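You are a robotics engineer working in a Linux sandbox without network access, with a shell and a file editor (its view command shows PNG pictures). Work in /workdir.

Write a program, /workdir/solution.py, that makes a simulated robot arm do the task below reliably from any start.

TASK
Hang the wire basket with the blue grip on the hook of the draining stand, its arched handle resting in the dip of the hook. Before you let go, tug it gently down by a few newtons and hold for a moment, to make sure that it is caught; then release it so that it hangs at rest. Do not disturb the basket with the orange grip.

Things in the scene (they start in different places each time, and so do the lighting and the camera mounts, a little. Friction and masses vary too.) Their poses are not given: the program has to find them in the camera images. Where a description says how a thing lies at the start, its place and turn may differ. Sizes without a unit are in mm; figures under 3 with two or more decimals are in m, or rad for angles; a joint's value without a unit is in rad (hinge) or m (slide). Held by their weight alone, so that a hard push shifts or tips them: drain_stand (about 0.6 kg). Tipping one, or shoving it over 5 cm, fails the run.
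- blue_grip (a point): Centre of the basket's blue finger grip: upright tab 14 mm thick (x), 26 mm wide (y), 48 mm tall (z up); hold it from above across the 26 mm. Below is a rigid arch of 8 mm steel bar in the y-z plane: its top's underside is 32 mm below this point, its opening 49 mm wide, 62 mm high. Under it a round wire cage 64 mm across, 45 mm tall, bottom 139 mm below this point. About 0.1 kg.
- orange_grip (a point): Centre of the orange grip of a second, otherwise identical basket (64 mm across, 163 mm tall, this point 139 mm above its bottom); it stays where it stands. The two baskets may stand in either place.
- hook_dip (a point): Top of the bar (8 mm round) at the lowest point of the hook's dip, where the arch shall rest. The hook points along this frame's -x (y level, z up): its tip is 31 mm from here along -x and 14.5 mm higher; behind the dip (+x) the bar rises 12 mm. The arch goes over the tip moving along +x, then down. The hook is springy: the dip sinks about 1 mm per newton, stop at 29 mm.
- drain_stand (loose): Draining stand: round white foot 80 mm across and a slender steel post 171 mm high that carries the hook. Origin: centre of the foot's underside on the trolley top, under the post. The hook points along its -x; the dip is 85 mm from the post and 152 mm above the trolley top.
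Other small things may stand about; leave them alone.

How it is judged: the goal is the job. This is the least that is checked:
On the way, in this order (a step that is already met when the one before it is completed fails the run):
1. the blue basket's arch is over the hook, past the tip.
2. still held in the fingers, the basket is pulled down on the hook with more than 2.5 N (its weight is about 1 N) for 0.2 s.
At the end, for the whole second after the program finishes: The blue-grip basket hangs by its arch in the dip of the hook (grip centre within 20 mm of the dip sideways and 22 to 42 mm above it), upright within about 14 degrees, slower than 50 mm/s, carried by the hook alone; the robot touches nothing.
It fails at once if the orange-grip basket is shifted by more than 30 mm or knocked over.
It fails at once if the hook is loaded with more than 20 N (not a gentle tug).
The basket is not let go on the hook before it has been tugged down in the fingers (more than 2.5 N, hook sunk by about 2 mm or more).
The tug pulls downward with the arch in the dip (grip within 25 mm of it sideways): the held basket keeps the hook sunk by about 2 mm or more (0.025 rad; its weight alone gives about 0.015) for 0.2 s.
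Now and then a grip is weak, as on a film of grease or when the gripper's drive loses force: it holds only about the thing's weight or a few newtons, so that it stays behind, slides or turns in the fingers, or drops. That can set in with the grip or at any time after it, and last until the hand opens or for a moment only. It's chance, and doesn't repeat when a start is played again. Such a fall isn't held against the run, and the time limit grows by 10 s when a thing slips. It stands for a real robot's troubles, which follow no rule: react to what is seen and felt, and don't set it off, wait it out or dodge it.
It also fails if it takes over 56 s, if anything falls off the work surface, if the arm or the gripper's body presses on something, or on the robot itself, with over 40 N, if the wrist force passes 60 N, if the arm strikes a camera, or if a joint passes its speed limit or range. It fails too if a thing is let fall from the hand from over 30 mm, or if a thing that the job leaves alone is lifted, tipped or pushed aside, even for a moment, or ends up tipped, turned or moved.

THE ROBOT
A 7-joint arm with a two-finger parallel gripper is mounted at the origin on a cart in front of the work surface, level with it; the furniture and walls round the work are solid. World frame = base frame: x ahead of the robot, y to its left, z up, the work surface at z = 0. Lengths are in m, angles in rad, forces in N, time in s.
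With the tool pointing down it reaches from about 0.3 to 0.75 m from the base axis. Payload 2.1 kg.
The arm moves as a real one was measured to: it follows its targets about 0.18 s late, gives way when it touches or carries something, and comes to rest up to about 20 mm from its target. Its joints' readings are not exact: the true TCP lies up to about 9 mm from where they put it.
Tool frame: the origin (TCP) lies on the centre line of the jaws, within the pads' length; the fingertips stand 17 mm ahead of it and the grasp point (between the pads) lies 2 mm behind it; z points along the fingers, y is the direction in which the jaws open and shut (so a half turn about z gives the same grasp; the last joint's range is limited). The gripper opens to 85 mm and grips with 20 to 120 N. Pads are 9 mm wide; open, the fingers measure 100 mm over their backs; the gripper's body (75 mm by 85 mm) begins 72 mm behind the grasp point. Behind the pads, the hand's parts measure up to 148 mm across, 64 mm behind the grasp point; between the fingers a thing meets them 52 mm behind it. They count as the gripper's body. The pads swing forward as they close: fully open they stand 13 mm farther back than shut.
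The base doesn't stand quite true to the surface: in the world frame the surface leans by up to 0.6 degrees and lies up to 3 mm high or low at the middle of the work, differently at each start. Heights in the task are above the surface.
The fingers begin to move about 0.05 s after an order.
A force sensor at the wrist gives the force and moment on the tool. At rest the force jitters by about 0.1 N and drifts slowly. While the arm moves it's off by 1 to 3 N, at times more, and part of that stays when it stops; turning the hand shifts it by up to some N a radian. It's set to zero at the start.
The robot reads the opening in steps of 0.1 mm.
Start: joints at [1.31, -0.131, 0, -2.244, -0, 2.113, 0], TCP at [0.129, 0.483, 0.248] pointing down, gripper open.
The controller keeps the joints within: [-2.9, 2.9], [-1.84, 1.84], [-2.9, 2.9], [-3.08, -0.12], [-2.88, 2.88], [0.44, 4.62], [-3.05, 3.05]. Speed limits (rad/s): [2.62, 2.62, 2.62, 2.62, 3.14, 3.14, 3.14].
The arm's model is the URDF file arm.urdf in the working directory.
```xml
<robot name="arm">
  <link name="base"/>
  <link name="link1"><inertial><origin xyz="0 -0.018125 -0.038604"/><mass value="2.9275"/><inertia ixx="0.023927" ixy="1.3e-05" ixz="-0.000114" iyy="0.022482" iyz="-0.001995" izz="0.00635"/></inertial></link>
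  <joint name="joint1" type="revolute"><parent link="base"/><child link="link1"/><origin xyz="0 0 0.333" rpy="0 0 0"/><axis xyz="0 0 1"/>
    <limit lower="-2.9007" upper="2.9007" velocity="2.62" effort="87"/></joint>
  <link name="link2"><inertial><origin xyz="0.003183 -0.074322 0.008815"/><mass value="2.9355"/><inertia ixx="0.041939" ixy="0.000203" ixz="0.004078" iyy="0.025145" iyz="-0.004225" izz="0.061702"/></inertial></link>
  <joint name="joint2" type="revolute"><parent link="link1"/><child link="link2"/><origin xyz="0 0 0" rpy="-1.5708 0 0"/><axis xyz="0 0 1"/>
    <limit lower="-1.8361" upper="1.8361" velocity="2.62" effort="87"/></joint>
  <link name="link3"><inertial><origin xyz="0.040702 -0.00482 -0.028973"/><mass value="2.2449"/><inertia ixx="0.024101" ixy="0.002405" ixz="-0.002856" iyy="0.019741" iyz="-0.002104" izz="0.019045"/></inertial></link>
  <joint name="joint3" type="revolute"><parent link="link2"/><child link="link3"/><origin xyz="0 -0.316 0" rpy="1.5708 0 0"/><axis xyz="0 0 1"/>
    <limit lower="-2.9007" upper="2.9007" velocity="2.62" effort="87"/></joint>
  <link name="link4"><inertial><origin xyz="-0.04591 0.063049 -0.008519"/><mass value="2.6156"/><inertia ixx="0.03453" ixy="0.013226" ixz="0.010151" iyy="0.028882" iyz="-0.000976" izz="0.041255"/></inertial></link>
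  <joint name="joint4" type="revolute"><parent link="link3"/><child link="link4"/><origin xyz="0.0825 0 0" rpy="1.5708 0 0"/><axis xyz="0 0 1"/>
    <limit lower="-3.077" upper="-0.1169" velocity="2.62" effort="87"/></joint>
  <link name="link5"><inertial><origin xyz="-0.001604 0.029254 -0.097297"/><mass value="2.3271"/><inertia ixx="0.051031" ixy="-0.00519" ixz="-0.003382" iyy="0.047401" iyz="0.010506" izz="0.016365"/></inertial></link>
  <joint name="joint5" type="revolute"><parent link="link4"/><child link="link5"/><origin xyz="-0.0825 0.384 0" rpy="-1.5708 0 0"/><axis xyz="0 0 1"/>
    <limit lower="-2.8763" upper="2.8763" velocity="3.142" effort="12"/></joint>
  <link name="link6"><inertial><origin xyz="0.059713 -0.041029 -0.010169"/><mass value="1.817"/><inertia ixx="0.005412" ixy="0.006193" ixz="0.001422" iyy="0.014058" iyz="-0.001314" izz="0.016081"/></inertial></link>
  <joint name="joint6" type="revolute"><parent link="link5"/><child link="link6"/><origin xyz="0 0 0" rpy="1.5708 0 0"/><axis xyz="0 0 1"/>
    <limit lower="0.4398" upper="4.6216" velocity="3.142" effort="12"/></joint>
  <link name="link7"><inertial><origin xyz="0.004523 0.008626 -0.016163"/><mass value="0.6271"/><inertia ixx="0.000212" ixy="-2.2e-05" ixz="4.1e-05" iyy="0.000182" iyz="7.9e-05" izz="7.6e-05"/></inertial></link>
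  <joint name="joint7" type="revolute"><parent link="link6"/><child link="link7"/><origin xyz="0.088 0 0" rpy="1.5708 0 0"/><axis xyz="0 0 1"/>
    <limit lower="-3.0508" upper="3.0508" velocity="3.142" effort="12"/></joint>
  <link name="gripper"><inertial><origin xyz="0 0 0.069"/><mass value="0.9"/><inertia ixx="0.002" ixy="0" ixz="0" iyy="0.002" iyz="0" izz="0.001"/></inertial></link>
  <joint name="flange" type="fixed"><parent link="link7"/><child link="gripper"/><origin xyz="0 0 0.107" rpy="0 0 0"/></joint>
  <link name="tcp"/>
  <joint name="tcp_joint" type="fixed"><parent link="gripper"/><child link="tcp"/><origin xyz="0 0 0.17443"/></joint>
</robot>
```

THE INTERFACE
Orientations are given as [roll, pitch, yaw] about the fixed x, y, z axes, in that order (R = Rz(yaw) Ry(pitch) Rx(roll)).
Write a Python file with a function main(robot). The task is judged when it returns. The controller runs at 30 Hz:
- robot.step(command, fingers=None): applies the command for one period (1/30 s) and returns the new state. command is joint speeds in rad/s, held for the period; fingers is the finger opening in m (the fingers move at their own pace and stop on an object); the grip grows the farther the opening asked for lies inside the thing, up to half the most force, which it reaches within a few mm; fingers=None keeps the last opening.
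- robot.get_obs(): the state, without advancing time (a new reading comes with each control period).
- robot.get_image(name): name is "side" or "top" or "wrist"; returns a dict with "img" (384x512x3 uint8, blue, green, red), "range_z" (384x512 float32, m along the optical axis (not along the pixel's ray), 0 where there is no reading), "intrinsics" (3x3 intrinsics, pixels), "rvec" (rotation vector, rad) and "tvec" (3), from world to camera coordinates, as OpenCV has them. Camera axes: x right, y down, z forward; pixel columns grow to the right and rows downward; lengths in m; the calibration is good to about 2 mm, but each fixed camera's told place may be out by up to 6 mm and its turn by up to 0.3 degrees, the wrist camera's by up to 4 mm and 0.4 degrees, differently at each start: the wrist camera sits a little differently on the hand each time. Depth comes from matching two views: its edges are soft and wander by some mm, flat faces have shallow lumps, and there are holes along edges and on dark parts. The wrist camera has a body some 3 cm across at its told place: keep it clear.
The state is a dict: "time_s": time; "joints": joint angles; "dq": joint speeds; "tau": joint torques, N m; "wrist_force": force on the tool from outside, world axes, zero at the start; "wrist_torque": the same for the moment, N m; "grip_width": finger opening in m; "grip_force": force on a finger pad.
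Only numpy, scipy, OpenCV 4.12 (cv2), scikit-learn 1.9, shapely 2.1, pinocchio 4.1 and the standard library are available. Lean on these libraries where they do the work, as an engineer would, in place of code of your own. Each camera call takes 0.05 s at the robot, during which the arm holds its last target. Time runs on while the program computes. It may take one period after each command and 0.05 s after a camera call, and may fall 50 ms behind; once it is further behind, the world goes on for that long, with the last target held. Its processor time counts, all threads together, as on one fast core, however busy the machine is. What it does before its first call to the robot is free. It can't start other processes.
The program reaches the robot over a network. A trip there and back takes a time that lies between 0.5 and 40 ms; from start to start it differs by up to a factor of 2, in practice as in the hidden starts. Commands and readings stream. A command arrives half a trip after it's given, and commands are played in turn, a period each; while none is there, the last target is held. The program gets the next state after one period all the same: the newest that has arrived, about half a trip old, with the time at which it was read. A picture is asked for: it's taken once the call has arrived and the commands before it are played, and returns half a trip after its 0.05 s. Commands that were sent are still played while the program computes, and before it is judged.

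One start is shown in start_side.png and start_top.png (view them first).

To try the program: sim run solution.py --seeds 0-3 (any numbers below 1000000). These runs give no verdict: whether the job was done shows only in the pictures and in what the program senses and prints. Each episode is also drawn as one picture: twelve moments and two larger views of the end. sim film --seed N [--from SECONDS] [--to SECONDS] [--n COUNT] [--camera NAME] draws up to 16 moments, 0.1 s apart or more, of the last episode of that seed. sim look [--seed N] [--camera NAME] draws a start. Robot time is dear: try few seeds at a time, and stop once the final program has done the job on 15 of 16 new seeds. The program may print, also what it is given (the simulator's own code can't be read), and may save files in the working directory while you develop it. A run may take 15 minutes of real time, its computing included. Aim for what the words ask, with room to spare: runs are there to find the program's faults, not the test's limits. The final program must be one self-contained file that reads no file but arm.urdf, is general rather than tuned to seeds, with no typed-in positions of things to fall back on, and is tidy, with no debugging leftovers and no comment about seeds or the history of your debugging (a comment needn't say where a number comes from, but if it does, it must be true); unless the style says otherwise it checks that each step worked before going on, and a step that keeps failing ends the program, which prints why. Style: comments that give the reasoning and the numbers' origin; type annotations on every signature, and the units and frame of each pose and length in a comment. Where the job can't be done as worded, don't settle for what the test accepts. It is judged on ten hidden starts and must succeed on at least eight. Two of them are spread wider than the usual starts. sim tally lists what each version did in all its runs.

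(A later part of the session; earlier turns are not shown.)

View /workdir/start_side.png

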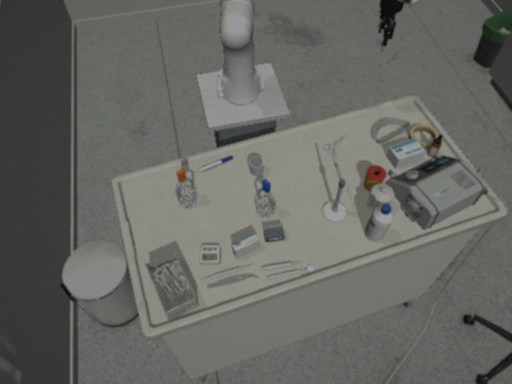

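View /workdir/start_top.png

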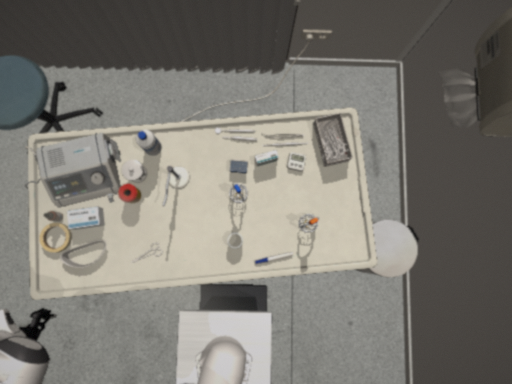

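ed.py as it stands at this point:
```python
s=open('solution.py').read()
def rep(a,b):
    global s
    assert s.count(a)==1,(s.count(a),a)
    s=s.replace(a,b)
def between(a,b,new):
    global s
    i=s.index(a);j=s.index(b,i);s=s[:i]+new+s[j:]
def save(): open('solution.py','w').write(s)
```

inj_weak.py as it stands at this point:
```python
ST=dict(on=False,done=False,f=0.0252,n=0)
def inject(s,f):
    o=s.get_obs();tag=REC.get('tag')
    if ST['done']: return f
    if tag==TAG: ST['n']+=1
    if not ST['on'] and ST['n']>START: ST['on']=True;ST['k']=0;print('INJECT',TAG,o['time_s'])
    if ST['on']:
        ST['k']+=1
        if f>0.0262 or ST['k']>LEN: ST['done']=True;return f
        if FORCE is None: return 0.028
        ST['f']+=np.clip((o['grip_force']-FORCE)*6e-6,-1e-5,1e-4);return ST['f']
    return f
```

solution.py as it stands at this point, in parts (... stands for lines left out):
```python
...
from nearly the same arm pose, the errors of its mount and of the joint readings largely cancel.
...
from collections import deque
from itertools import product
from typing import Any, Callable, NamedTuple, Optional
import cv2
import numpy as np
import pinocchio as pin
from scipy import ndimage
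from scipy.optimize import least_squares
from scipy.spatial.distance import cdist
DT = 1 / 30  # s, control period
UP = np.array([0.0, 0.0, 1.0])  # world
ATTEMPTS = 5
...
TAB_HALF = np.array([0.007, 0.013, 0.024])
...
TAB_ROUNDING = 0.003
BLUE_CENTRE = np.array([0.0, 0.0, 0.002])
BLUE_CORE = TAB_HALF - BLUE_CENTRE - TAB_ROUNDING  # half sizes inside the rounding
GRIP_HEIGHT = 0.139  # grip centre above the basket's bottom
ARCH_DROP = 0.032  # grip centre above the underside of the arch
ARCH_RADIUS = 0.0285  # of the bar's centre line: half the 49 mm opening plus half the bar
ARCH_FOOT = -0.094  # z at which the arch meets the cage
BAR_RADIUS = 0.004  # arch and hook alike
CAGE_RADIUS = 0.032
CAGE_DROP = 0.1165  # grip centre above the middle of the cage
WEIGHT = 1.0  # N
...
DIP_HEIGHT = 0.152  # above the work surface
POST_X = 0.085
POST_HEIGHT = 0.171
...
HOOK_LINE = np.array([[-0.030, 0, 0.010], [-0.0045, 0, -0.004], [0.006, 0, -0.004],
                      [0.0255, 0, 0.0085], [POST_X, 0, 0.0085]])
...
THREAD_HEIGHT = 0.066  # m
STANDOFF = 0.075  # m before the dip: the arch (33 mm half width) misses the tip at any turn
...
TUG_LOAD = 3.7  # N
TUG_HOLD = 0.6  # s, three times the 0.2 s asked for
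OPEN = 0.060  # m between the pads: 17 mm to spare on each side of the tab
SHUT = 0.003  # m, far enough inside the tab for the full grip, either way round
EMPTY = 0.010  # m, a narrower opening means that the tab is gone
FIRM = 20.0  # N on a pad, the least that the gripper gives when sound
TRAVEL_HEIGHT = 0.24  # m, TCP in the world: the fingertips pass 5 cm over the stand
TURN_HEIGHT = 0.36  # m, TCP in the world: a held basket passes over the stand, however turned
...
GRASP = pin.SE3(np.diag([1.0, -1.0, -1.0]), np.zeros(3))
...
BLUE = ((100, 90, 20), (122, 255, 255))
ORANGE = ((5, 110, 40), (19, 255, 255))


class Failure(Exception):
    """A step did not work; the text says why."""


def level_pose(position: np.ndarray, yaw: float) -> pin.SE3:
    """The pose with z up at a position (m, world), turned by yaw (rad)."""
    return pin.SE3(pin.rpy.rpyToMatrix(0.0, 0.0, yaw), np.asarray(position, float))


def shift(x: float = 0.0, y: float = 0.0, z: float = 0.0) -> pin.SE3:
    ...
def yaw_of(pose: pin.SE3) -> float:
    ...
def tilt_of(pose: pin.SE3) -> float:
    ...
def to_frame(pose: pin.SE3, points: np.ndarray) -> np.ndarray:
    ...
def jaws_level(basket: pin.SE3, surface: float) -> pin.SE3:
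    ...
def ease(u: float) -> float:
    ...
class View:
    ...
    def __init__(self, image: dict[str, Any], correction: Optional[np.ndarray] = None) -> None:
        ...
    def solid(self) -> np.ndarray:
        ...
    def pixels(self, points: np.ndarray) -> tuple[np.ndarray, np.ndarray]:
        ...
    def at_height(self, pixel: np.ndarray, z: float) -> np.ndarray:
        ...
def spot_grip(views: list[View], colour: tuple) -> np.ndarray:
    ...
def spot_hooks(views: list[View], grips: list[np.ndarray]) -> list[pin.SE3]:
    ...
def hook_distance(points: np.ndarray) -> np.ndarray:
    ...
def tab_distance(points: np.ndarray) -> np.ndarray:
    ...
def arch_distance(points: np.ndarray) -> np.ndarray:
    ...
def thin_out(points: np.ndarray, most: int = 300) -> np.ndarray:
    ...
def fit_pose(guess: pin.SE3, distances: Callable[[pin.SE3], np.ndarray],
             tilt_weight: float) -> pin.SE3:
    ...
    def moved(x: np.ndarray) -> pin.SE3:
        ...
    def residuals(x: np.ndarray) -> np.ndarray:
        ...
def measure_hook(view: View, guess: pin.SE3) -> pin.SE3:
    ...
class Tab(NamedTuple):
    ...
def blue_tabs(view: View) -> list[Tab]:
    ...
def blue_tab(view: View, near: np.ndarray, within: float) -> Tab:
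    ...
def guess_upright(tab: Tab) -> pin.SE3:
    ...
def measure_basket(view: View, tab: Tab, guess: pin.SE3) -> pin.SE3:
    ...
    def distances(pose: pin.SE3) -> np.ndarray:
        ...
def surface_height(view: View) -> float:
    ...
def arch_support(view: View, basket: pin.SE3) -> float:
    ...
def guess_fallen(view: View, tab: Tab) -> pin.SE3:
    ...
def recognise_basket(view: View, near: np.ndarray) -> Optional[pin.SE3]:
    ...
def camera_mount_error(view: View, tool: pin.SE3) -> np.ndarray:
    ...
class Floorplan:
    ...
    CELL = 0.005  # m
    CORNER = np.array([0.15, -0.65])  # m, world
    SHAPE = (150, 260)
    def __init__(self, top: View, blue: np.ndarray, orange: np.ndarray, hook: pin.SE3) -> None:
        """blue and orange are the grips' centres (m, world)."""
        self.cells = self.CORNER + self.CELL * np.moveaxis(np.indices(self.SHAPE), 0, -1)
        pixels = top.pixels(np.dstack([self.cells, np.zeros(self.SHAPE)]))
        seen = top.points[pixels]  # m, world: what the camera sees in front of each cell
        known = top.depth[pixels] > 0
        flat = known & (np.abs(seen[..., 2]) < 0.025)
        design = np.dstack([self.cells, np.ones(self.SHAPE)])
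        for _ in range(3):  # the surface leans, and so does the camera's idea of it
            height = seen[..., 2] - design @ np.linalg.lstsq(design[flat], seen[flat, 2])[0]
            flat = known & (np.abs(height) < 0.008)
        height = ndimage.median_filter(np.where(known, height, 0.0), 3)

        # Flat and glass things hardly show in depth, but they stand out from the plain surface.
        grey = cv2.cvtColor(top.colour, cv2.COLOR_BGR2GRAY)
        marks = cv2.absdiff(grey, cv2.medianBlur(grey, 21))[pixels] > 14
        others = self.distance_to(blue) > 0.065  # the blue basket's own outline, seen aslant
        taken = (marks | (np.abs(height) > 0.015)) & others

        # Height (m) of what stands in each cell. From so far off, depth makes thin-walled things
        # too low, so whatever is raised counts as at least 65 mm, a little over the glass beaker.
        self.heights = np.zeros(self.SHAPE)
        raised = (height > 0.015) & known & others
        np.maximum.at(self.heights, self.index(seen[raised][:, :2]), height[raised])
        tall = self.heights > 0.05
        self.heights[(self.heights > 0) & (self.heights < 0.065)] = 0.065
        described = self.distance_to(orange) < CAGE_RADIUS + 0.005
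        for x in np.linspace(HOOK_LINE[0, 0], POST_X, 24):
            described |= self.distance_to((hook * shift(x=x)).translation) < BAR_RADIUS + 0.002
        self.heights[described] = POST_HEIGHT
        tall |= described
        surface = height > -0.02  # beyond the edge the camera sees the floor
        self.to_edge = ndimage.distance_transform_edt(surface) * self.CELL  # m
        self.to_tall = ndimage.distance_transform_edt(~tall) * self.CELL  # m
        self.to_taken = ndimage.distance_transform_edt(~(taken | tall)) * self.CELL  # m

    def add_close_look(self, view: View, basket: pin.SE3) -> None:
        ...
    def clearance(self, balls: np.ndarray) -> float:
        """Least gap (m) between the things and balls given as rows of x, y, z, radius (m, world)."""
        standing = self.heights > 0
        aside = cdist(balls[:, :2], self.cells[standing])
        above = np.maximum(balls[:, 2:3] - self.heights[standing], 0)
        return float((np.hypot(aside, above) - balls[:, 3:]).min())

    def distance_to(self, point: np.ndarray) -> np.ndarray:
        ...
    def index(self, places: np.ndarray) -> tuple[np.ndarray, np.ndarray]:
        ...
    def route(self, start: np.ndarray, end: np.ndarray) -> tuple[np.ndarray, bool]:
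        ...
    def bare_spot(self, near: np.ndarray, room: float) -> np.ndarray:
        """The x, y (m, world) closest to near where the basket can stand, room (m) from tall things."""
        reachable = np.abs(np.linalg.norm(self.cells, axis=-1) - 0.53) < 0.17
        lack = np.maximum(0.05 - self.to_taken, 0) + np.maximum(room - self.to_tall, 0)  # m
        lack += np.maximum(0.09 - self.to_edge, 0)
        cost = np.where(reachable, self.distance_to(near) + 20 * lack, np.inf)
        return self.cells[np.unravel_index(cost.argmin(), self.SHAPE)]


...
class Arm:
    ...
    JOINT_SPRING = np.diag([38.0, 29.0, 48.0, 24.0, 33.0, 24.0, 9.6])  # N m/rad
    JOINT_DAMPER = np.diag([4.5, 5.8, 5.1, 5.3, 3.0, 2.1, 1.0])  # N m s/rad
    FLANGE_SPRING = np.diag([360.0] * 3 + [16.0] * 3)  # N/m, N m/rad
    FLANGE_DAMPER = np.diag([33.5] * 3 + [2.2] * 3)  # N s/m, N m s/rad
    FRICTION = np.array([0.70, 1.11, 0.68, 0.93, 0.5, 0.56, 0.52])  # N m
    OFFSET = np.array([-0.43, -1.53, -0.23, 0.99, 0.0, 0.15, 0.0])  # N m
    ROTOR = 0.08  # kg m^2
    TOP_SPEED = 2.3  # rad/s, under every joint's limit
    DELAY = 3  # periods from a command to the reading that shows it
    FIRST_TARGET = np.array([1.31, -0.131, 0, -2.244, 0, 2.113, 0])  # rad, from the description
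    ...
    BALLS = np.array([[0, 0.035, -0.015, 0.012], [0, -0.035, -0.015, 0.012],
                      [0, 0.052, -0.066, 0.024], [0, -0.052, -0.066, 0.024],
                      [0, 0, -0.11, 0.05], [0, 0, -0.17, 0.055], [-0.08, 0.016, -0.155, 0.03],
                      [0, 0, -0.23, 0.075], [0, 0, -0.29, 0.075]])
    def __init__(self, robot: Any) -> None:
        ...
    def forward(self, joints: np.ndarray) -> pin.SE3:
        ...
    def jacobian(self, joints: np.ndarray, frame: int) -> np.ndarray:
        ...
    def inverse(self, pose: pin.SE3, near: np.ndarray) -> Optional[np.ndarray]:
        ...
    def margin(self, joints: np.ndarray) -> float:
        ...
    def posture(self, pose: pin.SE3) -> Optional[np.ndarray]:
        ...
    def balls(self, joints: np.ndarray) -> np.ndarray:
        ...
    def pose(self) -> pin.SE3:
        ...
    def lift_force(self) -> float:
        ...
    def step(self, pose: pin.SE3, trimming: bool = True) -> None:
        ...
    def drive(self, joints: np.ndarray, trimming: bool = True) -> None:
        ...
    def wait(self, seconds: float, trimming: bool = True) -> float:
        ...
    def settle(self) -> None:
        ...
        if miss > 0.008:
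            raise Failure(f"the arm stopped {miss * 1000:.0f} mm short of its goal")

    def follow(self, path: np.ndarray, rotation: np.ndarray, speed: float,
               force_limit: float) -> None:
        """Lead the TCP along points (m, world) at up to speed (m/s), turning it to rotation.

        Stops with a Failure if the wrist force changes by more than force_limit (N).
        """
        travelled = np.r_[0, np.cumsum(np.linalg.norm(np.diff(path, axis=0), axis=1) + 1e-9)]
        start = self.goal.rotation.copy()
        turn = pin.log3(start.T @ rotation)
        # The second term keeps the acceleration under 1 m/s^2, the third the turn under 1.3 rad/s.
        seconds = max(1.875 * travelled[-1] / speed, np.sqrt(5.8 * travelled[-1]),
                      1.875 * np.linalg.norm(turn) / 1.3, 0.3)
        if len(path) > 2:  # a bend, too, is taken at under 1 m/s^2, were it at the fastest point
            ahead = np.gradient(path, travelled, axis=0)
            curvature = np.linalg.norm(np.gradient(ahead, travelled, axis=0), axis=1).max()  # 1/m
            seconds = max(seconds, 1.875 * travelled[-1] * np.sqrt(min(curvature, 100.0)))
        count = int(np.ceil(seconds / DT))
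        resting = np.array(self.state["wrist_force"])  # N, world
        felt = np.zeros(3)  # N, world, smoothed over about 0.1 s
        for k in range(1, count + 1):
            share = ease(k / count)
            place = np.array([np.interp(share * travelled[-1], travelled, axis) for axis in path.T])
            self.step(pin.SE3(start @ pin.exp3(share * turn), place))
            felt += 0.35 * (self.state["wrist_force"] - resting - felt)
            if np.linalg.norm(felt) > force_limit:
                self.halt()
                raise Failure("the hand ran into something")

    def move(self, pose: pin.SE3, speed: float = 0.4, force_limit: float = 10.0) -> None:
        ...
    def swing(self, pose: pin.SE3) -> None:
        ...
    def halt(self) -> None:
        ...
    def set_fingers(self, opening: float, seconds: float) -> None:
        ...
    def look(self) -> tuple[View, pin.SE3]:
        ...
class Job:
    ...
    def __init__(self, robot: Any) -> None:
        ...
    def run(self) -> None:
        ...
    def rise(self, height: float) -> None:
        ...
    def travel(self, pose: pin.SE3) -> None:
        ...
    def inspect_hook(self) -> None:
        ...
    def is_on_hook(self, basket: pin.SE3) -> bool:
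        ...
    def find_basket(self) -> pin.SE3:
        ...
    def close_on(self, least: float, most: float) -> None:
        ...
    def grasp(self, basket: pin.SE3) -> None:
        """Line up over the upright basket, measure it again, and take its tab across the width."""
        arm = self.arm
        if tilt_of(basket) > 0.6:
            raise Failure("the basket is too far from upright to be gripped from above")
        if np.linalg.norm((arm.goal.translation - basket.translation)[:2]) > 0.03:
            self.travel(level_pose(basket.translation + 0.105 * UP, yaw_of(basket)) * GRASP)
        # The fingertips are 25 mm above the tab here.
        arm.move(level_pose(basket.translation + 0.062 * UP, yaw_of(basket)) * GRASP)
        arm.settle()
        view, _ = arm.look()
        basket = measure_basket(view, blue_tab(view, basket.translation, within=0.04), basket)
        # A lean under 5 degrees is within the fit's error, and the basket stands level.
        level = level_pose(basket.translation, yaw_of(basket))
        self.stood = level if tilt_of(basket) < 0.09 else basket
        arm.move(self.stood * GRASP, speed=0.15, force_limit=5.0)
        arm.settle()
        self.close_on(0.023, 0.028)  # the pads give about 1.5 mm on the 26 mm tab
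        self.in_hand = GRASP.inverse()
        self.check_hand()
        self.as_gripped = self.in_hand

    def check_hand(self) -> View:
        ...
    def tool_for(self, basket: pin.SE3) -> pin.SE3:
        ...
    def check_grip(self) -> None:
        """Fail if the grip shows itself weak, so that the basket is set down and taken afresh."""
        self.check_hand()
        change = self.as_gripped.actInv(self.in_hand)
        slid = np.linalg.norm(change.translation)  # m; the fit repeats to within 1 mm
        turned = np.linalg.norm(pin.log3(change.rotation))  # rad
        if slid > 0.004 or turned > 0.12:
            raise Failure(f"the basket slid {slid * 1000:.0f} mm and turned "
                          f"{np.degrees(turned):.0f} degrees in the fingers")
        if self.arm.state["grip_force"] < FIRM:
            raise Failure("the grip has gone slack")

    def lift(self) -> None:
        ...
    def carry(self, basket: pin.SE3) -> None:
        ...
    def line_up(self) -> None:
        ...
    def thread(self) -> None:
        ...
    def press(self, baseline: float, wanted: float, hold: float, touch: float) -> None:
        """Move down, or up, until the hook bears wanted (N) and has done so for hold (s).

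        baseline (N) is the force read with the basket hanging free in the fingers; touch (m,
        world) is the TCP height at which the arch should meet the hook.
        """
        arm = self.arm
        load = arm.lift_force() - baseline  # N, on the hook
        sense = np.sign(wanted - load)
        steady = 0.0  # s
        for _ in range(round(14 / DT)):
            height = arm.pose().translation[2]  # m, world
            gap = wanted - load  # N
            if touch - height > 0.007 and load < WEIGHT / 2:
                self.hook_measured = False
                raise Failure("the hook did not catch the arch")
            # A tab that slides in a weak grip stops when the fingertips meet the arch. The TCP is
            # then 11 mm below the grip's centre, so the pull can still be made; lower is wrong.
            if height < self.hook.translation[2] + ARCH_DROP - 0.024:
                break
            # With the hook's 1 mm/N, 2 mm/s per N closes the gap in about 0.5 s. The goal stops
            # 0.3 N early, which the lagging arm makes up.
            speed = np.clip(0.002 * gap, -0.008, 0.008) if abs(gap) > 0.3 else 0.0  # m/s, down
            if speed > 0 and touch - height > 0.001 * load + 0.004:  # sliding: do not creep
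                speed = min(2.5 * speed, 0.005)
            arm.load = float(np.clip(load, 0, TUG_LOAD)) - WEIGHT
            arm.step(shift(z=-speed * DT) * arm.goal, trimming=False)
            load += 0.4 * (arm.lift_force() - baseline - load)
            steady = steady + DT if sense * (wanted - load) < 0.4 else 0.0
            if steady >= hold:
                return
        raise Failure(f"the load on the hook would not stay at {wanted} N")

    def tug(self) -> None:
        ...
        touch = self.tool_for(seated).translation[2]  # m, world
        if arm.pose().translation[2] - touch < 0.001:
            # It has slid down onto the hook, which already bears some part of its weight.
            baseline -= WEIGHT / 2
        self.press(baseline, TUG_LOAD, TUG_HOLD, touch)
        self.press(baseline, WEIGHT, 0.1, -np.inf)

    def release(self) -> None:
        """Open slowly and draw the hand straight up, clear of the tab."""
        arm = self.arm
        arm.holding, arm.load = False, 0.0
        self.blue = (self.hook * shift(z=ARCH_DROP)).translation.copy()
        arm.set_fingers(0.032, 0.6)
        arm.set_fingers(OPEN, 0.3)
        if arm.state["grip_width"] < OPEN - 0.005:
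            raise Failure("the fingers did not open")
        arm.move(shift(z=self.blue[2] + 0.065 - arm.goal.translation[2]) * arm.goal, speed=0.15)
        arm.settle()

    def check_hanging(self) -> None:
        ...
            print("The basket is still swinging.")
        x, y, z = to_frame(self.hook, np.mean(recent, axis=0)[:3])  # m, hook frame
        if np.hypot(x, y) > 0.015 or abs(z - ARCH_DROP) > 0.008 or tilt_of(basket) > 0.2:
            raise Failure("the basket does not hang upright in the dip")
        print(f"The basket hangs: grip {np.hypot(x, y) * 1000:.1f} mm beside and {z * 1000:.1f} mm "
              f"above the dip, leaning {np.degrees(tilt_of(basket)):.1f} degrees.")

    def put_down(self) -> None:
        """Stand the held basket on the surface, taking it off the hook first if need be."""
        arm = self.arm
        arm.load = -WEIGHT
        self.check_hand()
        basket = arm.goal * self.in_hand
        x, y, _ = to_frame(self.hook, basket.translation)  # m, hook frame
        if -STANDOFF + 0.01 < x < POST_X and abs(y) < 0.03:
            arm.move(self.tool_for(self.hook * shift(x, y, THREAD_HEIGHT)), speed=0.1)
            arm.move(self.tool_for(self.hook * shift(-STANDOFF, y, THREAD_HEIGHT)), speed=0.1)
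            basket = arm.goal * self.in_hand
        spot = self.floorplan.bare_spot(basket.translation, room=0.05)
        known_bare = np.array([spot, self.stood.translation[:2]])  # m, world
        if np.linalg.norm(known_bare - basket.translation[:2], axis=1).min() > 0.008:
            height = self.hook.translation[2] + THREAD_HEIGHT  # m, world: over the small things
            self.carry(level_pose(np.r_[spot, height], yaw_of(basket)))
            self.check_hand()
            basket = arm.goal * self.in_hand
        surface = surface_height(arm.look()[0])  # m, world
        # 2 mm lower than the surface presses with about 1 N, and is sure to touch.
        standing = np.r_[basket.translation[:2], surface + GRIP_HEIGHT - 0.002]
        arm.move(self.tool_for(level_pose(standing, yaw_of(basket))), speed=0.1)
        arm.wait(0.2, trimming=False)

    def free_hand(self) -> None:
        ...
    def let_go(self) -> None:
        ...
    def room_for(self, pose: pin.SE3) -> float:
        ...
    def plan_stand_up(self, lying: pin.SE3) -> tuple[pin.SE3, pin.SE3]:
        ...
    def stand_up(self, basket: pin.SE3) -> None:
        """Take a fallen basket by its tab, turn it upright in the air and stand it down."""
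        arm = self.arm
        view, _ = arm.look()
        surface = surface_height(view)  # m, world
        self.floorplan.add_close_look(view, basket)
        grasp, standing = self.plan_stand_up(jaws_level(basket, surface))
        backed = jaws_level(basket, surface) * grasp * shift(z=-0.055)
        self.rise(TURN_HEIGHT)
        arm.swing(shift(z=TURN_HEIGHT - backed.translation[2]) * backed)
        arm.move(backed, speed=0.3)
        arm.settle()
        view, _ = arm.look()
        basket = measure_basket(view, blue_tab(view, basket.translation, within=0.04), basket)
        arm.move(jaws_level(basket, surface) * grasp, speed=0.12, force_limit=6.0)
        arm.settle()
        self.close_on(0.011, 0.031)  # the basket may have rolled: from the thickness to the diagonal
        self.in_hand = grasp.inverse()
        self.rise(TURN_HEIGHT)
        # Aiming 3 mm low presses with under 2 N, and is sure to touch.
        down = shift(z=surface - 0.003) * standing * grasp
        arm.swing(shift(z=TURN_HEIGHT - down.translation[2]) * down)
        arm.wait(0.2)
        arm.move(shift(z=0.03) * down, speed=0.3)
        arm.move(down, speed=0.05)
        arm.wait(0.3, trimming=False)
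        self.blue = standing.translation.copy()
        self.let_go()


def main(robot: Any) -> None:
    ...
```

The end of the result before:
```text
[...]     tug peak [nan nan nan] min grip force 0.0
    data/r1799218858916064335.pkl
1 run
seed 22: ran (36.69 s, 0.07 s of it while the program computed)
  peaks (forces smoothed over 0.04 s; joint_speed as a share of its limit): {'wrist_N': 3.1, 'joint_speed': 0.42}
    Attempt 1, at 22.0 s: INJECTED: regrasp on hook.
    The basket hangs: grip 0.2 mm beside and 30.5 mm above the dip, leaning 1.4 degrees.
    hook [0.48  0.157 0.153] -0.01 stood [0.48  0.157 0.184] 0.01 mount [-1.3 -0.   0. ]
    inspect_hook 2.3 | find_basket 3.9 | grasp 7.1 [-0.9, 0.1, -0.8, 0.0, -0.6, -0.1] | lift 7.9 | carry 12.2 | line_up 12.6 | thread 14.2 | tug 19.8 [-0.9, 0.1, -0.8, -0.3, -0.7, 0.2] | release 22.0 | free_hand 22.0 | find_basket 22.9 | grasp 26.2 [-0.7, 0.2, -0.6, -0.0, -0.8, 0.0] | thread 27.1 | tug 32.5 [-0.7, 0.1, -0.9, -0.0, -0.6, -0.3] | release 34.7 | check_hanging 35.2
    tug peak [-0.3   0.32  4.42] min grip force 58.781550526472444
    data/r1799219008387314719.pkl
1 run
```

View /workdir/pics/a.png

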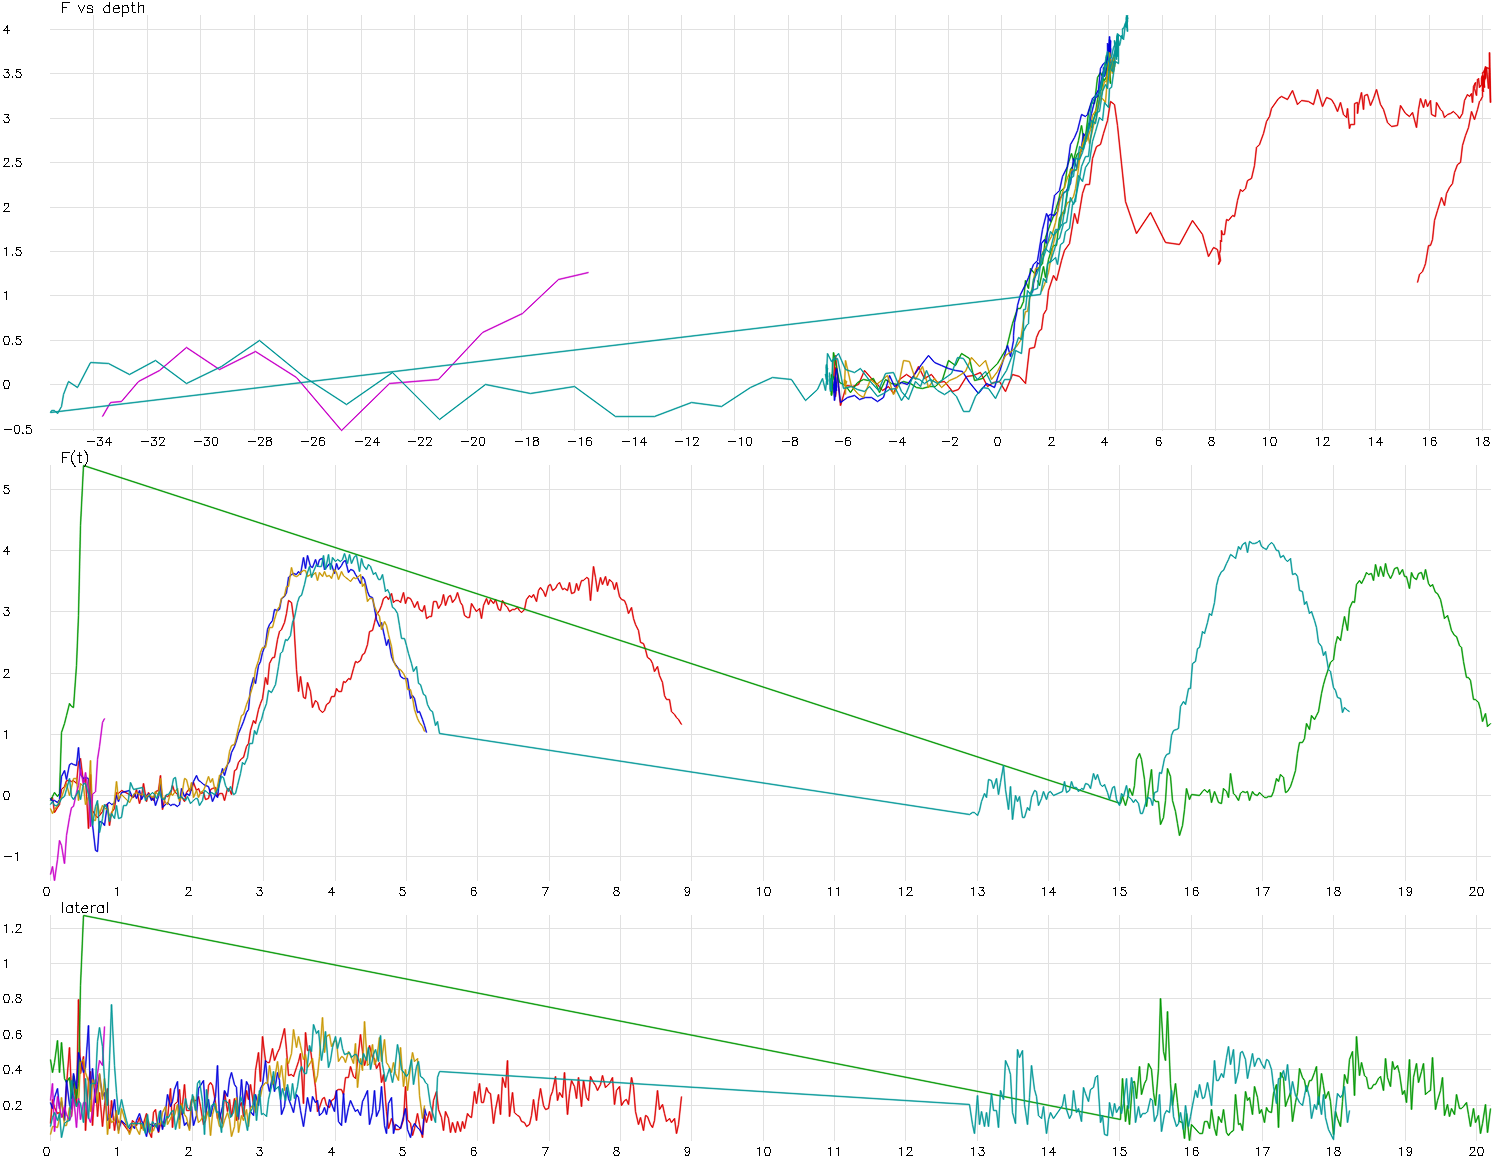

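```bash
cd /workdir; python3 - <<'E'
from ed import *
rep('''def level_pose(''','''class Bump(Failure):
    """A guarded move met a force."""


def level_pose(''')
rep('raise Failure("the hand ran into something")','raise Bump("the hand ran into something")')
rep("Stops with a Failure if the wrist","Stops with a Bump if the wrist")
rep("        sense = np.sign(wanted - load)\n","        sense = 1 if wanted > WEIGHT else -1  # a pull must reach its load, easing off shed it\n")
between("    def tug(","    def release(",'''    def touch_height(self) -> float:
        """TCP height (m, world) at which the arch, as it is held now, meets the dip."""
        return float(self.tool_for(self.hook * shift(z=ARCH_DROP)).translation[2])

    def rests_on_hook(self) -> bool:
        """Whether the held basket, as last measured, is down on the hook."""
        return bool(self.arm.pose().translation[2] - self.touch_height() < 0.002)

    def tug(self) -> None:
        """Lower the arch into the dip, pull on it, hold, and ease off to the basket's weight.

        A basket that slides down onto the hook early is tugged from there: a grip that weak would
        lose it on the way back.
        """
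        arm = self.arm
        baseline = arm.wait(0.2)  # N
        if self.rests_on_hook():
            baseline -= WEIGHT / 2  # the hook already bears some unknown part of the weight
        else:
            bumped = False
            try:
                arm.move(self.tool_for(self.hook * shift(z=ARCH_DROP + 0.006)), speed=0.05,
                         force_limit=2.5)
                arm.settle()
            except Bump:
                bumped = True
                arm.wait(0.2, trimming=False)
            self.check_hand()
            if not self.rests_on_hook():
                if bumped:
                    self.hook_measured = False
                    raise Failure("the basket met something above the dip")
                # The sensor's offset changes with moves, so it is read again just before touching.
                baseline = arm.wait(0.3)
        self.press(baseline, TUG_LOAD, TUG_HOLD, self.touch_height())
        self.press(baseline, WEIGHT, 0.1, -np.inf)

''')
rep('''        arm.load = -WEIGHT
        self.check_hand()
        basket = arm.goal * self.in_hand
''','''        arm.load = -WEIGHT
        basket = self.held_basket()
''')
rep('''            self.check_hand()
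            basket = arm.goal * self.in_hand
        surface''','''            basket = self.held_basket()
        surface''')
rep("    def put_down(",'''    def held_basket(self) -> pin.SE3:
        """The held basket's pose, by the last measurement if the camera cannot make it out."""
        try:
            self.check_hand()
        except Failure:
            self.arm.wait(0.5)  # if it is gone, the fingers shut meanwhile and report the loss
        return self.arm.goal * self.in_hand

    def put_down(''')
rep("~(taken | tall))","~taken)")
rep("room=0.05)","room=0.035)");rep(".min() > 0.008:",".min() > 0.012:")
rep('"""Least gap (m) between the things and balls given as rows of x, y, z, radius (m, world)."""','"""Least gap (m) from the things to balls, which are rows of x, y, z, radius (m, world)."""')
rep('"""The x, y (m, world) closest to near where the basket can stand, room (m) from tall things."""','"""The bare x, y (m, world) closest to near (m, world), room (m) clear of tall things."""')
rep("# the basket may have rolled: from the thickness to the diagonal","# it may have rolled: from its thickness to its diagonal")
rep("# Aiming 3 mm low presses with under 2 N, and is sure to touch.","# Aiming 3 mm low makes sure that it stands; the soft arm gives way by that much.")
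rep("# 2 mm lower than the surface presses with about 1 N, and is sure to touch.","# Aiming 2 mm low makes sure that it stands; the soft arm gives way by that much.")
save()
import pickle,numpy as np
for f,a,b in(('data/r1799218858916064335.pkl',7.2,9.6),('data/r1799218006826626071.pkl',16.9,17.8)):
    print([(round(l['grip_force'],1)) for l in pickle.load(open(f,'rb'))['log'] if a<l['time_s']<b][::2])
E
sed -i 's/        if FORCE is None: return 0.028/        if FORCE is None: return 0.028\n        ST["z"]=ST.get("z",0)+1 if o["grip_force"]==0 else 0\n        if ST["z"]>25: ST["done"]=True/' inj_weak.py
sed -i 's/^    if T:/    if len(T)>45:/' harness.py
(cat solution.py harness.py; echo "TAG,START,LEN,FORCE='thread',38,9999,0.25"; cat inj_weak.py) > devA.py
(cat solution.py harness.py; echo "TAG,START,LEN,FORCE='tug',8,6,None"; cat inj_weak.py) > devB.py
cat solution.py harness.py inj_drop.py > devC.py
for p in "A 21" "B 23" "C 24-26"; do set -- $p; sim run dev$1.py --seeds $2 | grep -v "printed\|drawn"; done; sim tally | tail -4
```

```text
[0.0, 0.0, 0.0, 0.0, 37.4, 58.9, 58.9, 58.9, 58.9, 58.9, 58.9, 58.9, 58.9, 58.9, 58.9, 58.9, 58.9, 58.9, 58.8, 61.3, 23.2, 16.5, 16.5, 16.5, 16.5, 16.5, 16.2, 16.2, 16.2, 16.2, 0.0]
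[0.0, 0.0, 0.0, 25.0, 59.2, 59.1, 60.4, 9.5, 7.2, 6.9, 6.9, 6.9, 1.6, 0.0]
seed 21: ran (46.76 s, 0.07 s of it while the program computed)
  peaks (forces smoothed over 0.04 s; joint_speed as a share of its limit): {'wrist_N': 3.07, 'joint_speed': 0.41}
    Attempt 1, at 11.9 s: the basket slid 4 mm and turned 1 degrees in the fingers.
    INJECT thread 22.6333
    Attempt 2, at 25.1 s: the hook did not catch the arch.
    Attempt 3, at 27.7 s: the basket slipped out of the fingers.
    The basket hangs: grip 0.3 mm beside and 31.5 mm above the dip, leaning 1.1 degrees.
    hook [0.584 0.121 0.157] 0.3 stood [0.581 0.119 0.188] 0.35 mount [ 0.6 -0.3  0. ]
    inspect_hook 2.5 | find_basket 4.2 | grasp 8.0 [-1.4, 0.3, -0.4, -0.0, -1.1, 0.6] | lift 8.7 | carry 11.9 | line_up 11.9 | put_down 13.8 [-1.3, 0.3, -4.8, 0.3, -1.6, 0.4] | free_hand 14.9 | find_basket 15.8 | grasp 19.1 [-0.9, 0.3, -0.2, 0.3, -0.6, 0.2] | lift 19.8 | carry 21.0 | line_up 21.4 | thread 22.9 | tug 25.1 [-1.4, 0.2, -8.7, 0.1, -0.8, 0.5] | put_down 27.7 [-0.9, 0.3, -3.1, 0.2, -1.0, 0.4] | free_hand 27.7 | free_hand 28.9 | inspect_hook 30.0 | find_basket 31.4 | grasp 35.8 [-0.9, 0.2, -1.4, 0.6, 0.5, -1.6] | thread 37.1 | tug 42.7 [-0.9, 0.2, -1.3, 0.6, 0.4, -1.6] | release 44.8 | check_hanging 45.3
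    tug peak [-0.29  0.15  1.59] min grip force 0.012863971787737682
    data/r1799219221560734742.pkl
1 run
seed 23: ran (23.98 s, 0.12 s of it while the program computed)
  peaks (forces smoothed over 0.04 s; joint_speed as a share of its limit): {'wrist_N': 3.93, 'joint_speed': 0.41}
    INJECT tug 16.7917
    The basket hangs: grip 3.1 mm beside and 30.5 mm above the dip, leaning 2.0 degrees.
    hook [0.463 0.236 0.16 ] -0.27 stood [ 0.533 -0.247  0.15 ] 0.48 mount [-1.5 -0.   0. ]
    inspect_hook 2.6 | find_basket 4.7 | grasp 8.6 [-0.6, 0.0, 0.3, -0.4, -0.8, 0.3] | lift 9.3 | carry 14.5 | line_up 14.9 | thread 16.4 | tug 20.0 [1.3, -0.5, -34.1, -1.8, -0.8, -0.7] | release 22.1 | check_hanging 22.6
    tug peak [-0.52 -0.2   2.36] min grip force 0.0
    data/r1799219341927684966.pkl
1 run
seed 24: ran (29.57 s, 0.47 s of it while the program computed)
  peaks (forces smoothed over 0.04 s; joint_speed as a share of its limit): {'wrist_N': 2.42, 'joint_speed': 0.5}
    Attempt 1, at 8.3 s: the grip has gone slack.
    INJECT drop at 18.4333 [0.528 0.109 0.224]
    Attempt 2, at 18.9 s: the basket slipped out of the fingers.
    Attempt 3, at 22.0 s: the basket has fallen over where the hand has no room to stand it up.
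    Attempt 4, at 23.6 s: the basket has fallen over where the hand has no room to stand it up.
    Attempt 5, at 28.2 s: the wrist camera cannot find the blue basket.
    Giving up: 5 attempts failed.
    hook [0.598 0.128 0.158] 0.27 stood [ 0.432 -0.079  0.14 ] -0.33 mount [ 2.5 -3.3  0. ]
    inspect_hook 2.6 | find_basket 4.1 | grasp 7.4 [-0.8, 0.1, -0.2, 0.1, -1.3, 0.8] | lift 8.3 | put_down 9.1 [-0.8, -0.1, -0.0, -0.1, -1.5, 0.2] | free_hand 10.3 | find_basket 11.2 | grasp 14.6 [-1.1, -0.0, -0.5, 0.1, -1.6, 0.4] | lift 15.4 | carry 17.9 | line_up 18.3 | thread 18.9 | free_hand 20.0 | find_basket 22.0 | stand_up 22.0 | free_hand 22.0 | find_basket 23.6 | stand_up 23.6 | free_hand 23.6 | find_basket 28.2
    data/r1799219472107201307.pkl
seed 25: ran (33.19 s, 0.06 s of it while the program computed)
  peaks (forces smoothed over 0.04 s; joint_speed as a share of its limit): {'wrist_N': 3.42, 'joint_speed': 0.43}
    INJECT drop at 10.7583 [ 0.573 -0.219  0.223]
    Attempt 1, at 11.2 s: the basket slipped out of the fingers.
    The basket hangs: grip 0.6 mm beside and 30.3 mm above the dip, leaning 1.2 degrees.
    hook [0.529 0.092 0.157] -0.07 stood [ 0.562 -0.203  0.145] 0.0 mount [-1.7 -3.4  0. ]
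    inspect_hook 2.6 | find_basket 4.6 | grasp 7.8 [-0.7, 0.3, -0.6, -0.8, -0.5, 0.6] | lift 8.5 | carry 11.2 | free_hand 12.4 | find_basket 13.2 | grasp 17.4 [-0.7, 0.3, -1.0, -0.9, -0.2, 0.4] | lift 18.1 | carry 21.5 | line_up 21.9 | thread 23.5 | tug 29.1 [-0.6, 0.3, -0.9, -0.8, -0.2, 0.8] | release 31.3 | check_hanging 31.8
    tug peak [-0.07  0.22  3.99] min grip force 0.0
    data/r1799219472908730472.pkl
seed 26: ran (54.83 s, 0.25 s of it while the program computed)
  peaks (forces smoothed over 0.04 s; joint_speed as a share of its limit): {'wrist_N': 2.83, 'joint_speed': 0.43}
    INJECT drop at 10.6083 [0.399 0.041 0.219]
    Attempt 1, at 11.0 s: the basket slipped out of the fingers.
    Attempt 2, at 13.0 s: the basket has fallen over where the hand has no room to stand it up.
    The basket hangs: grip 1.2 mm beside and 30.5 mm above the dip, leaning 1.4 degrees.
    hook [0.476 0.168 0.153] 0.28 stood [0.347 0.113 0.139] -0.07 mount [-3.8 -1.6  0. ]
    inspect_hook 2.1 | find_basket 3.9 | grasp 7.1 [-1.1, 0.5, -0.2, -0.4, -1.2, -0.3] | lift 7.8 | carry 11.0 | free_hand 12.2 | find_basket 13.0 | stand_up 13.0 | free_hand 13.0 | find_basket 14.5 | stand_up 32.2 | find_basket 37.2 | grasp 40.3 [-2.2, 0.7, -0.7, 0.0, -1.1, -0.3] | lift 41.3 | carry 43.1 | line_up 43.5 | thread 45.0 | tug 50.7 [-2.2, 0.6, -0.6, -0.3, -1.1, -0.2] | release 52.9 | check_hanging 53.3
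    tug peak [-0.18  0.07  4.02] min grip force 0.0
    data/r1799219508825312353.pkl
3 run
version 13, devA.py: 1 runs, on seeds 21; peak wrist force 3 N, highest fall 0 mm, largest shift of a thing to be left alone 0 mm
version 14, devB.py: 1 runs, on seeds 23; peak wrist force 4 N, highest fall 18 mm, largest shift of a thing to be left alone 0 mm
version 15, devC.py: 3 runs, on seeds 24-26; peak wrist force 3 N, highest fall 52 mm, largest shift of a thing to be left alone 0 mm
The program as it stands hasn't run.
```

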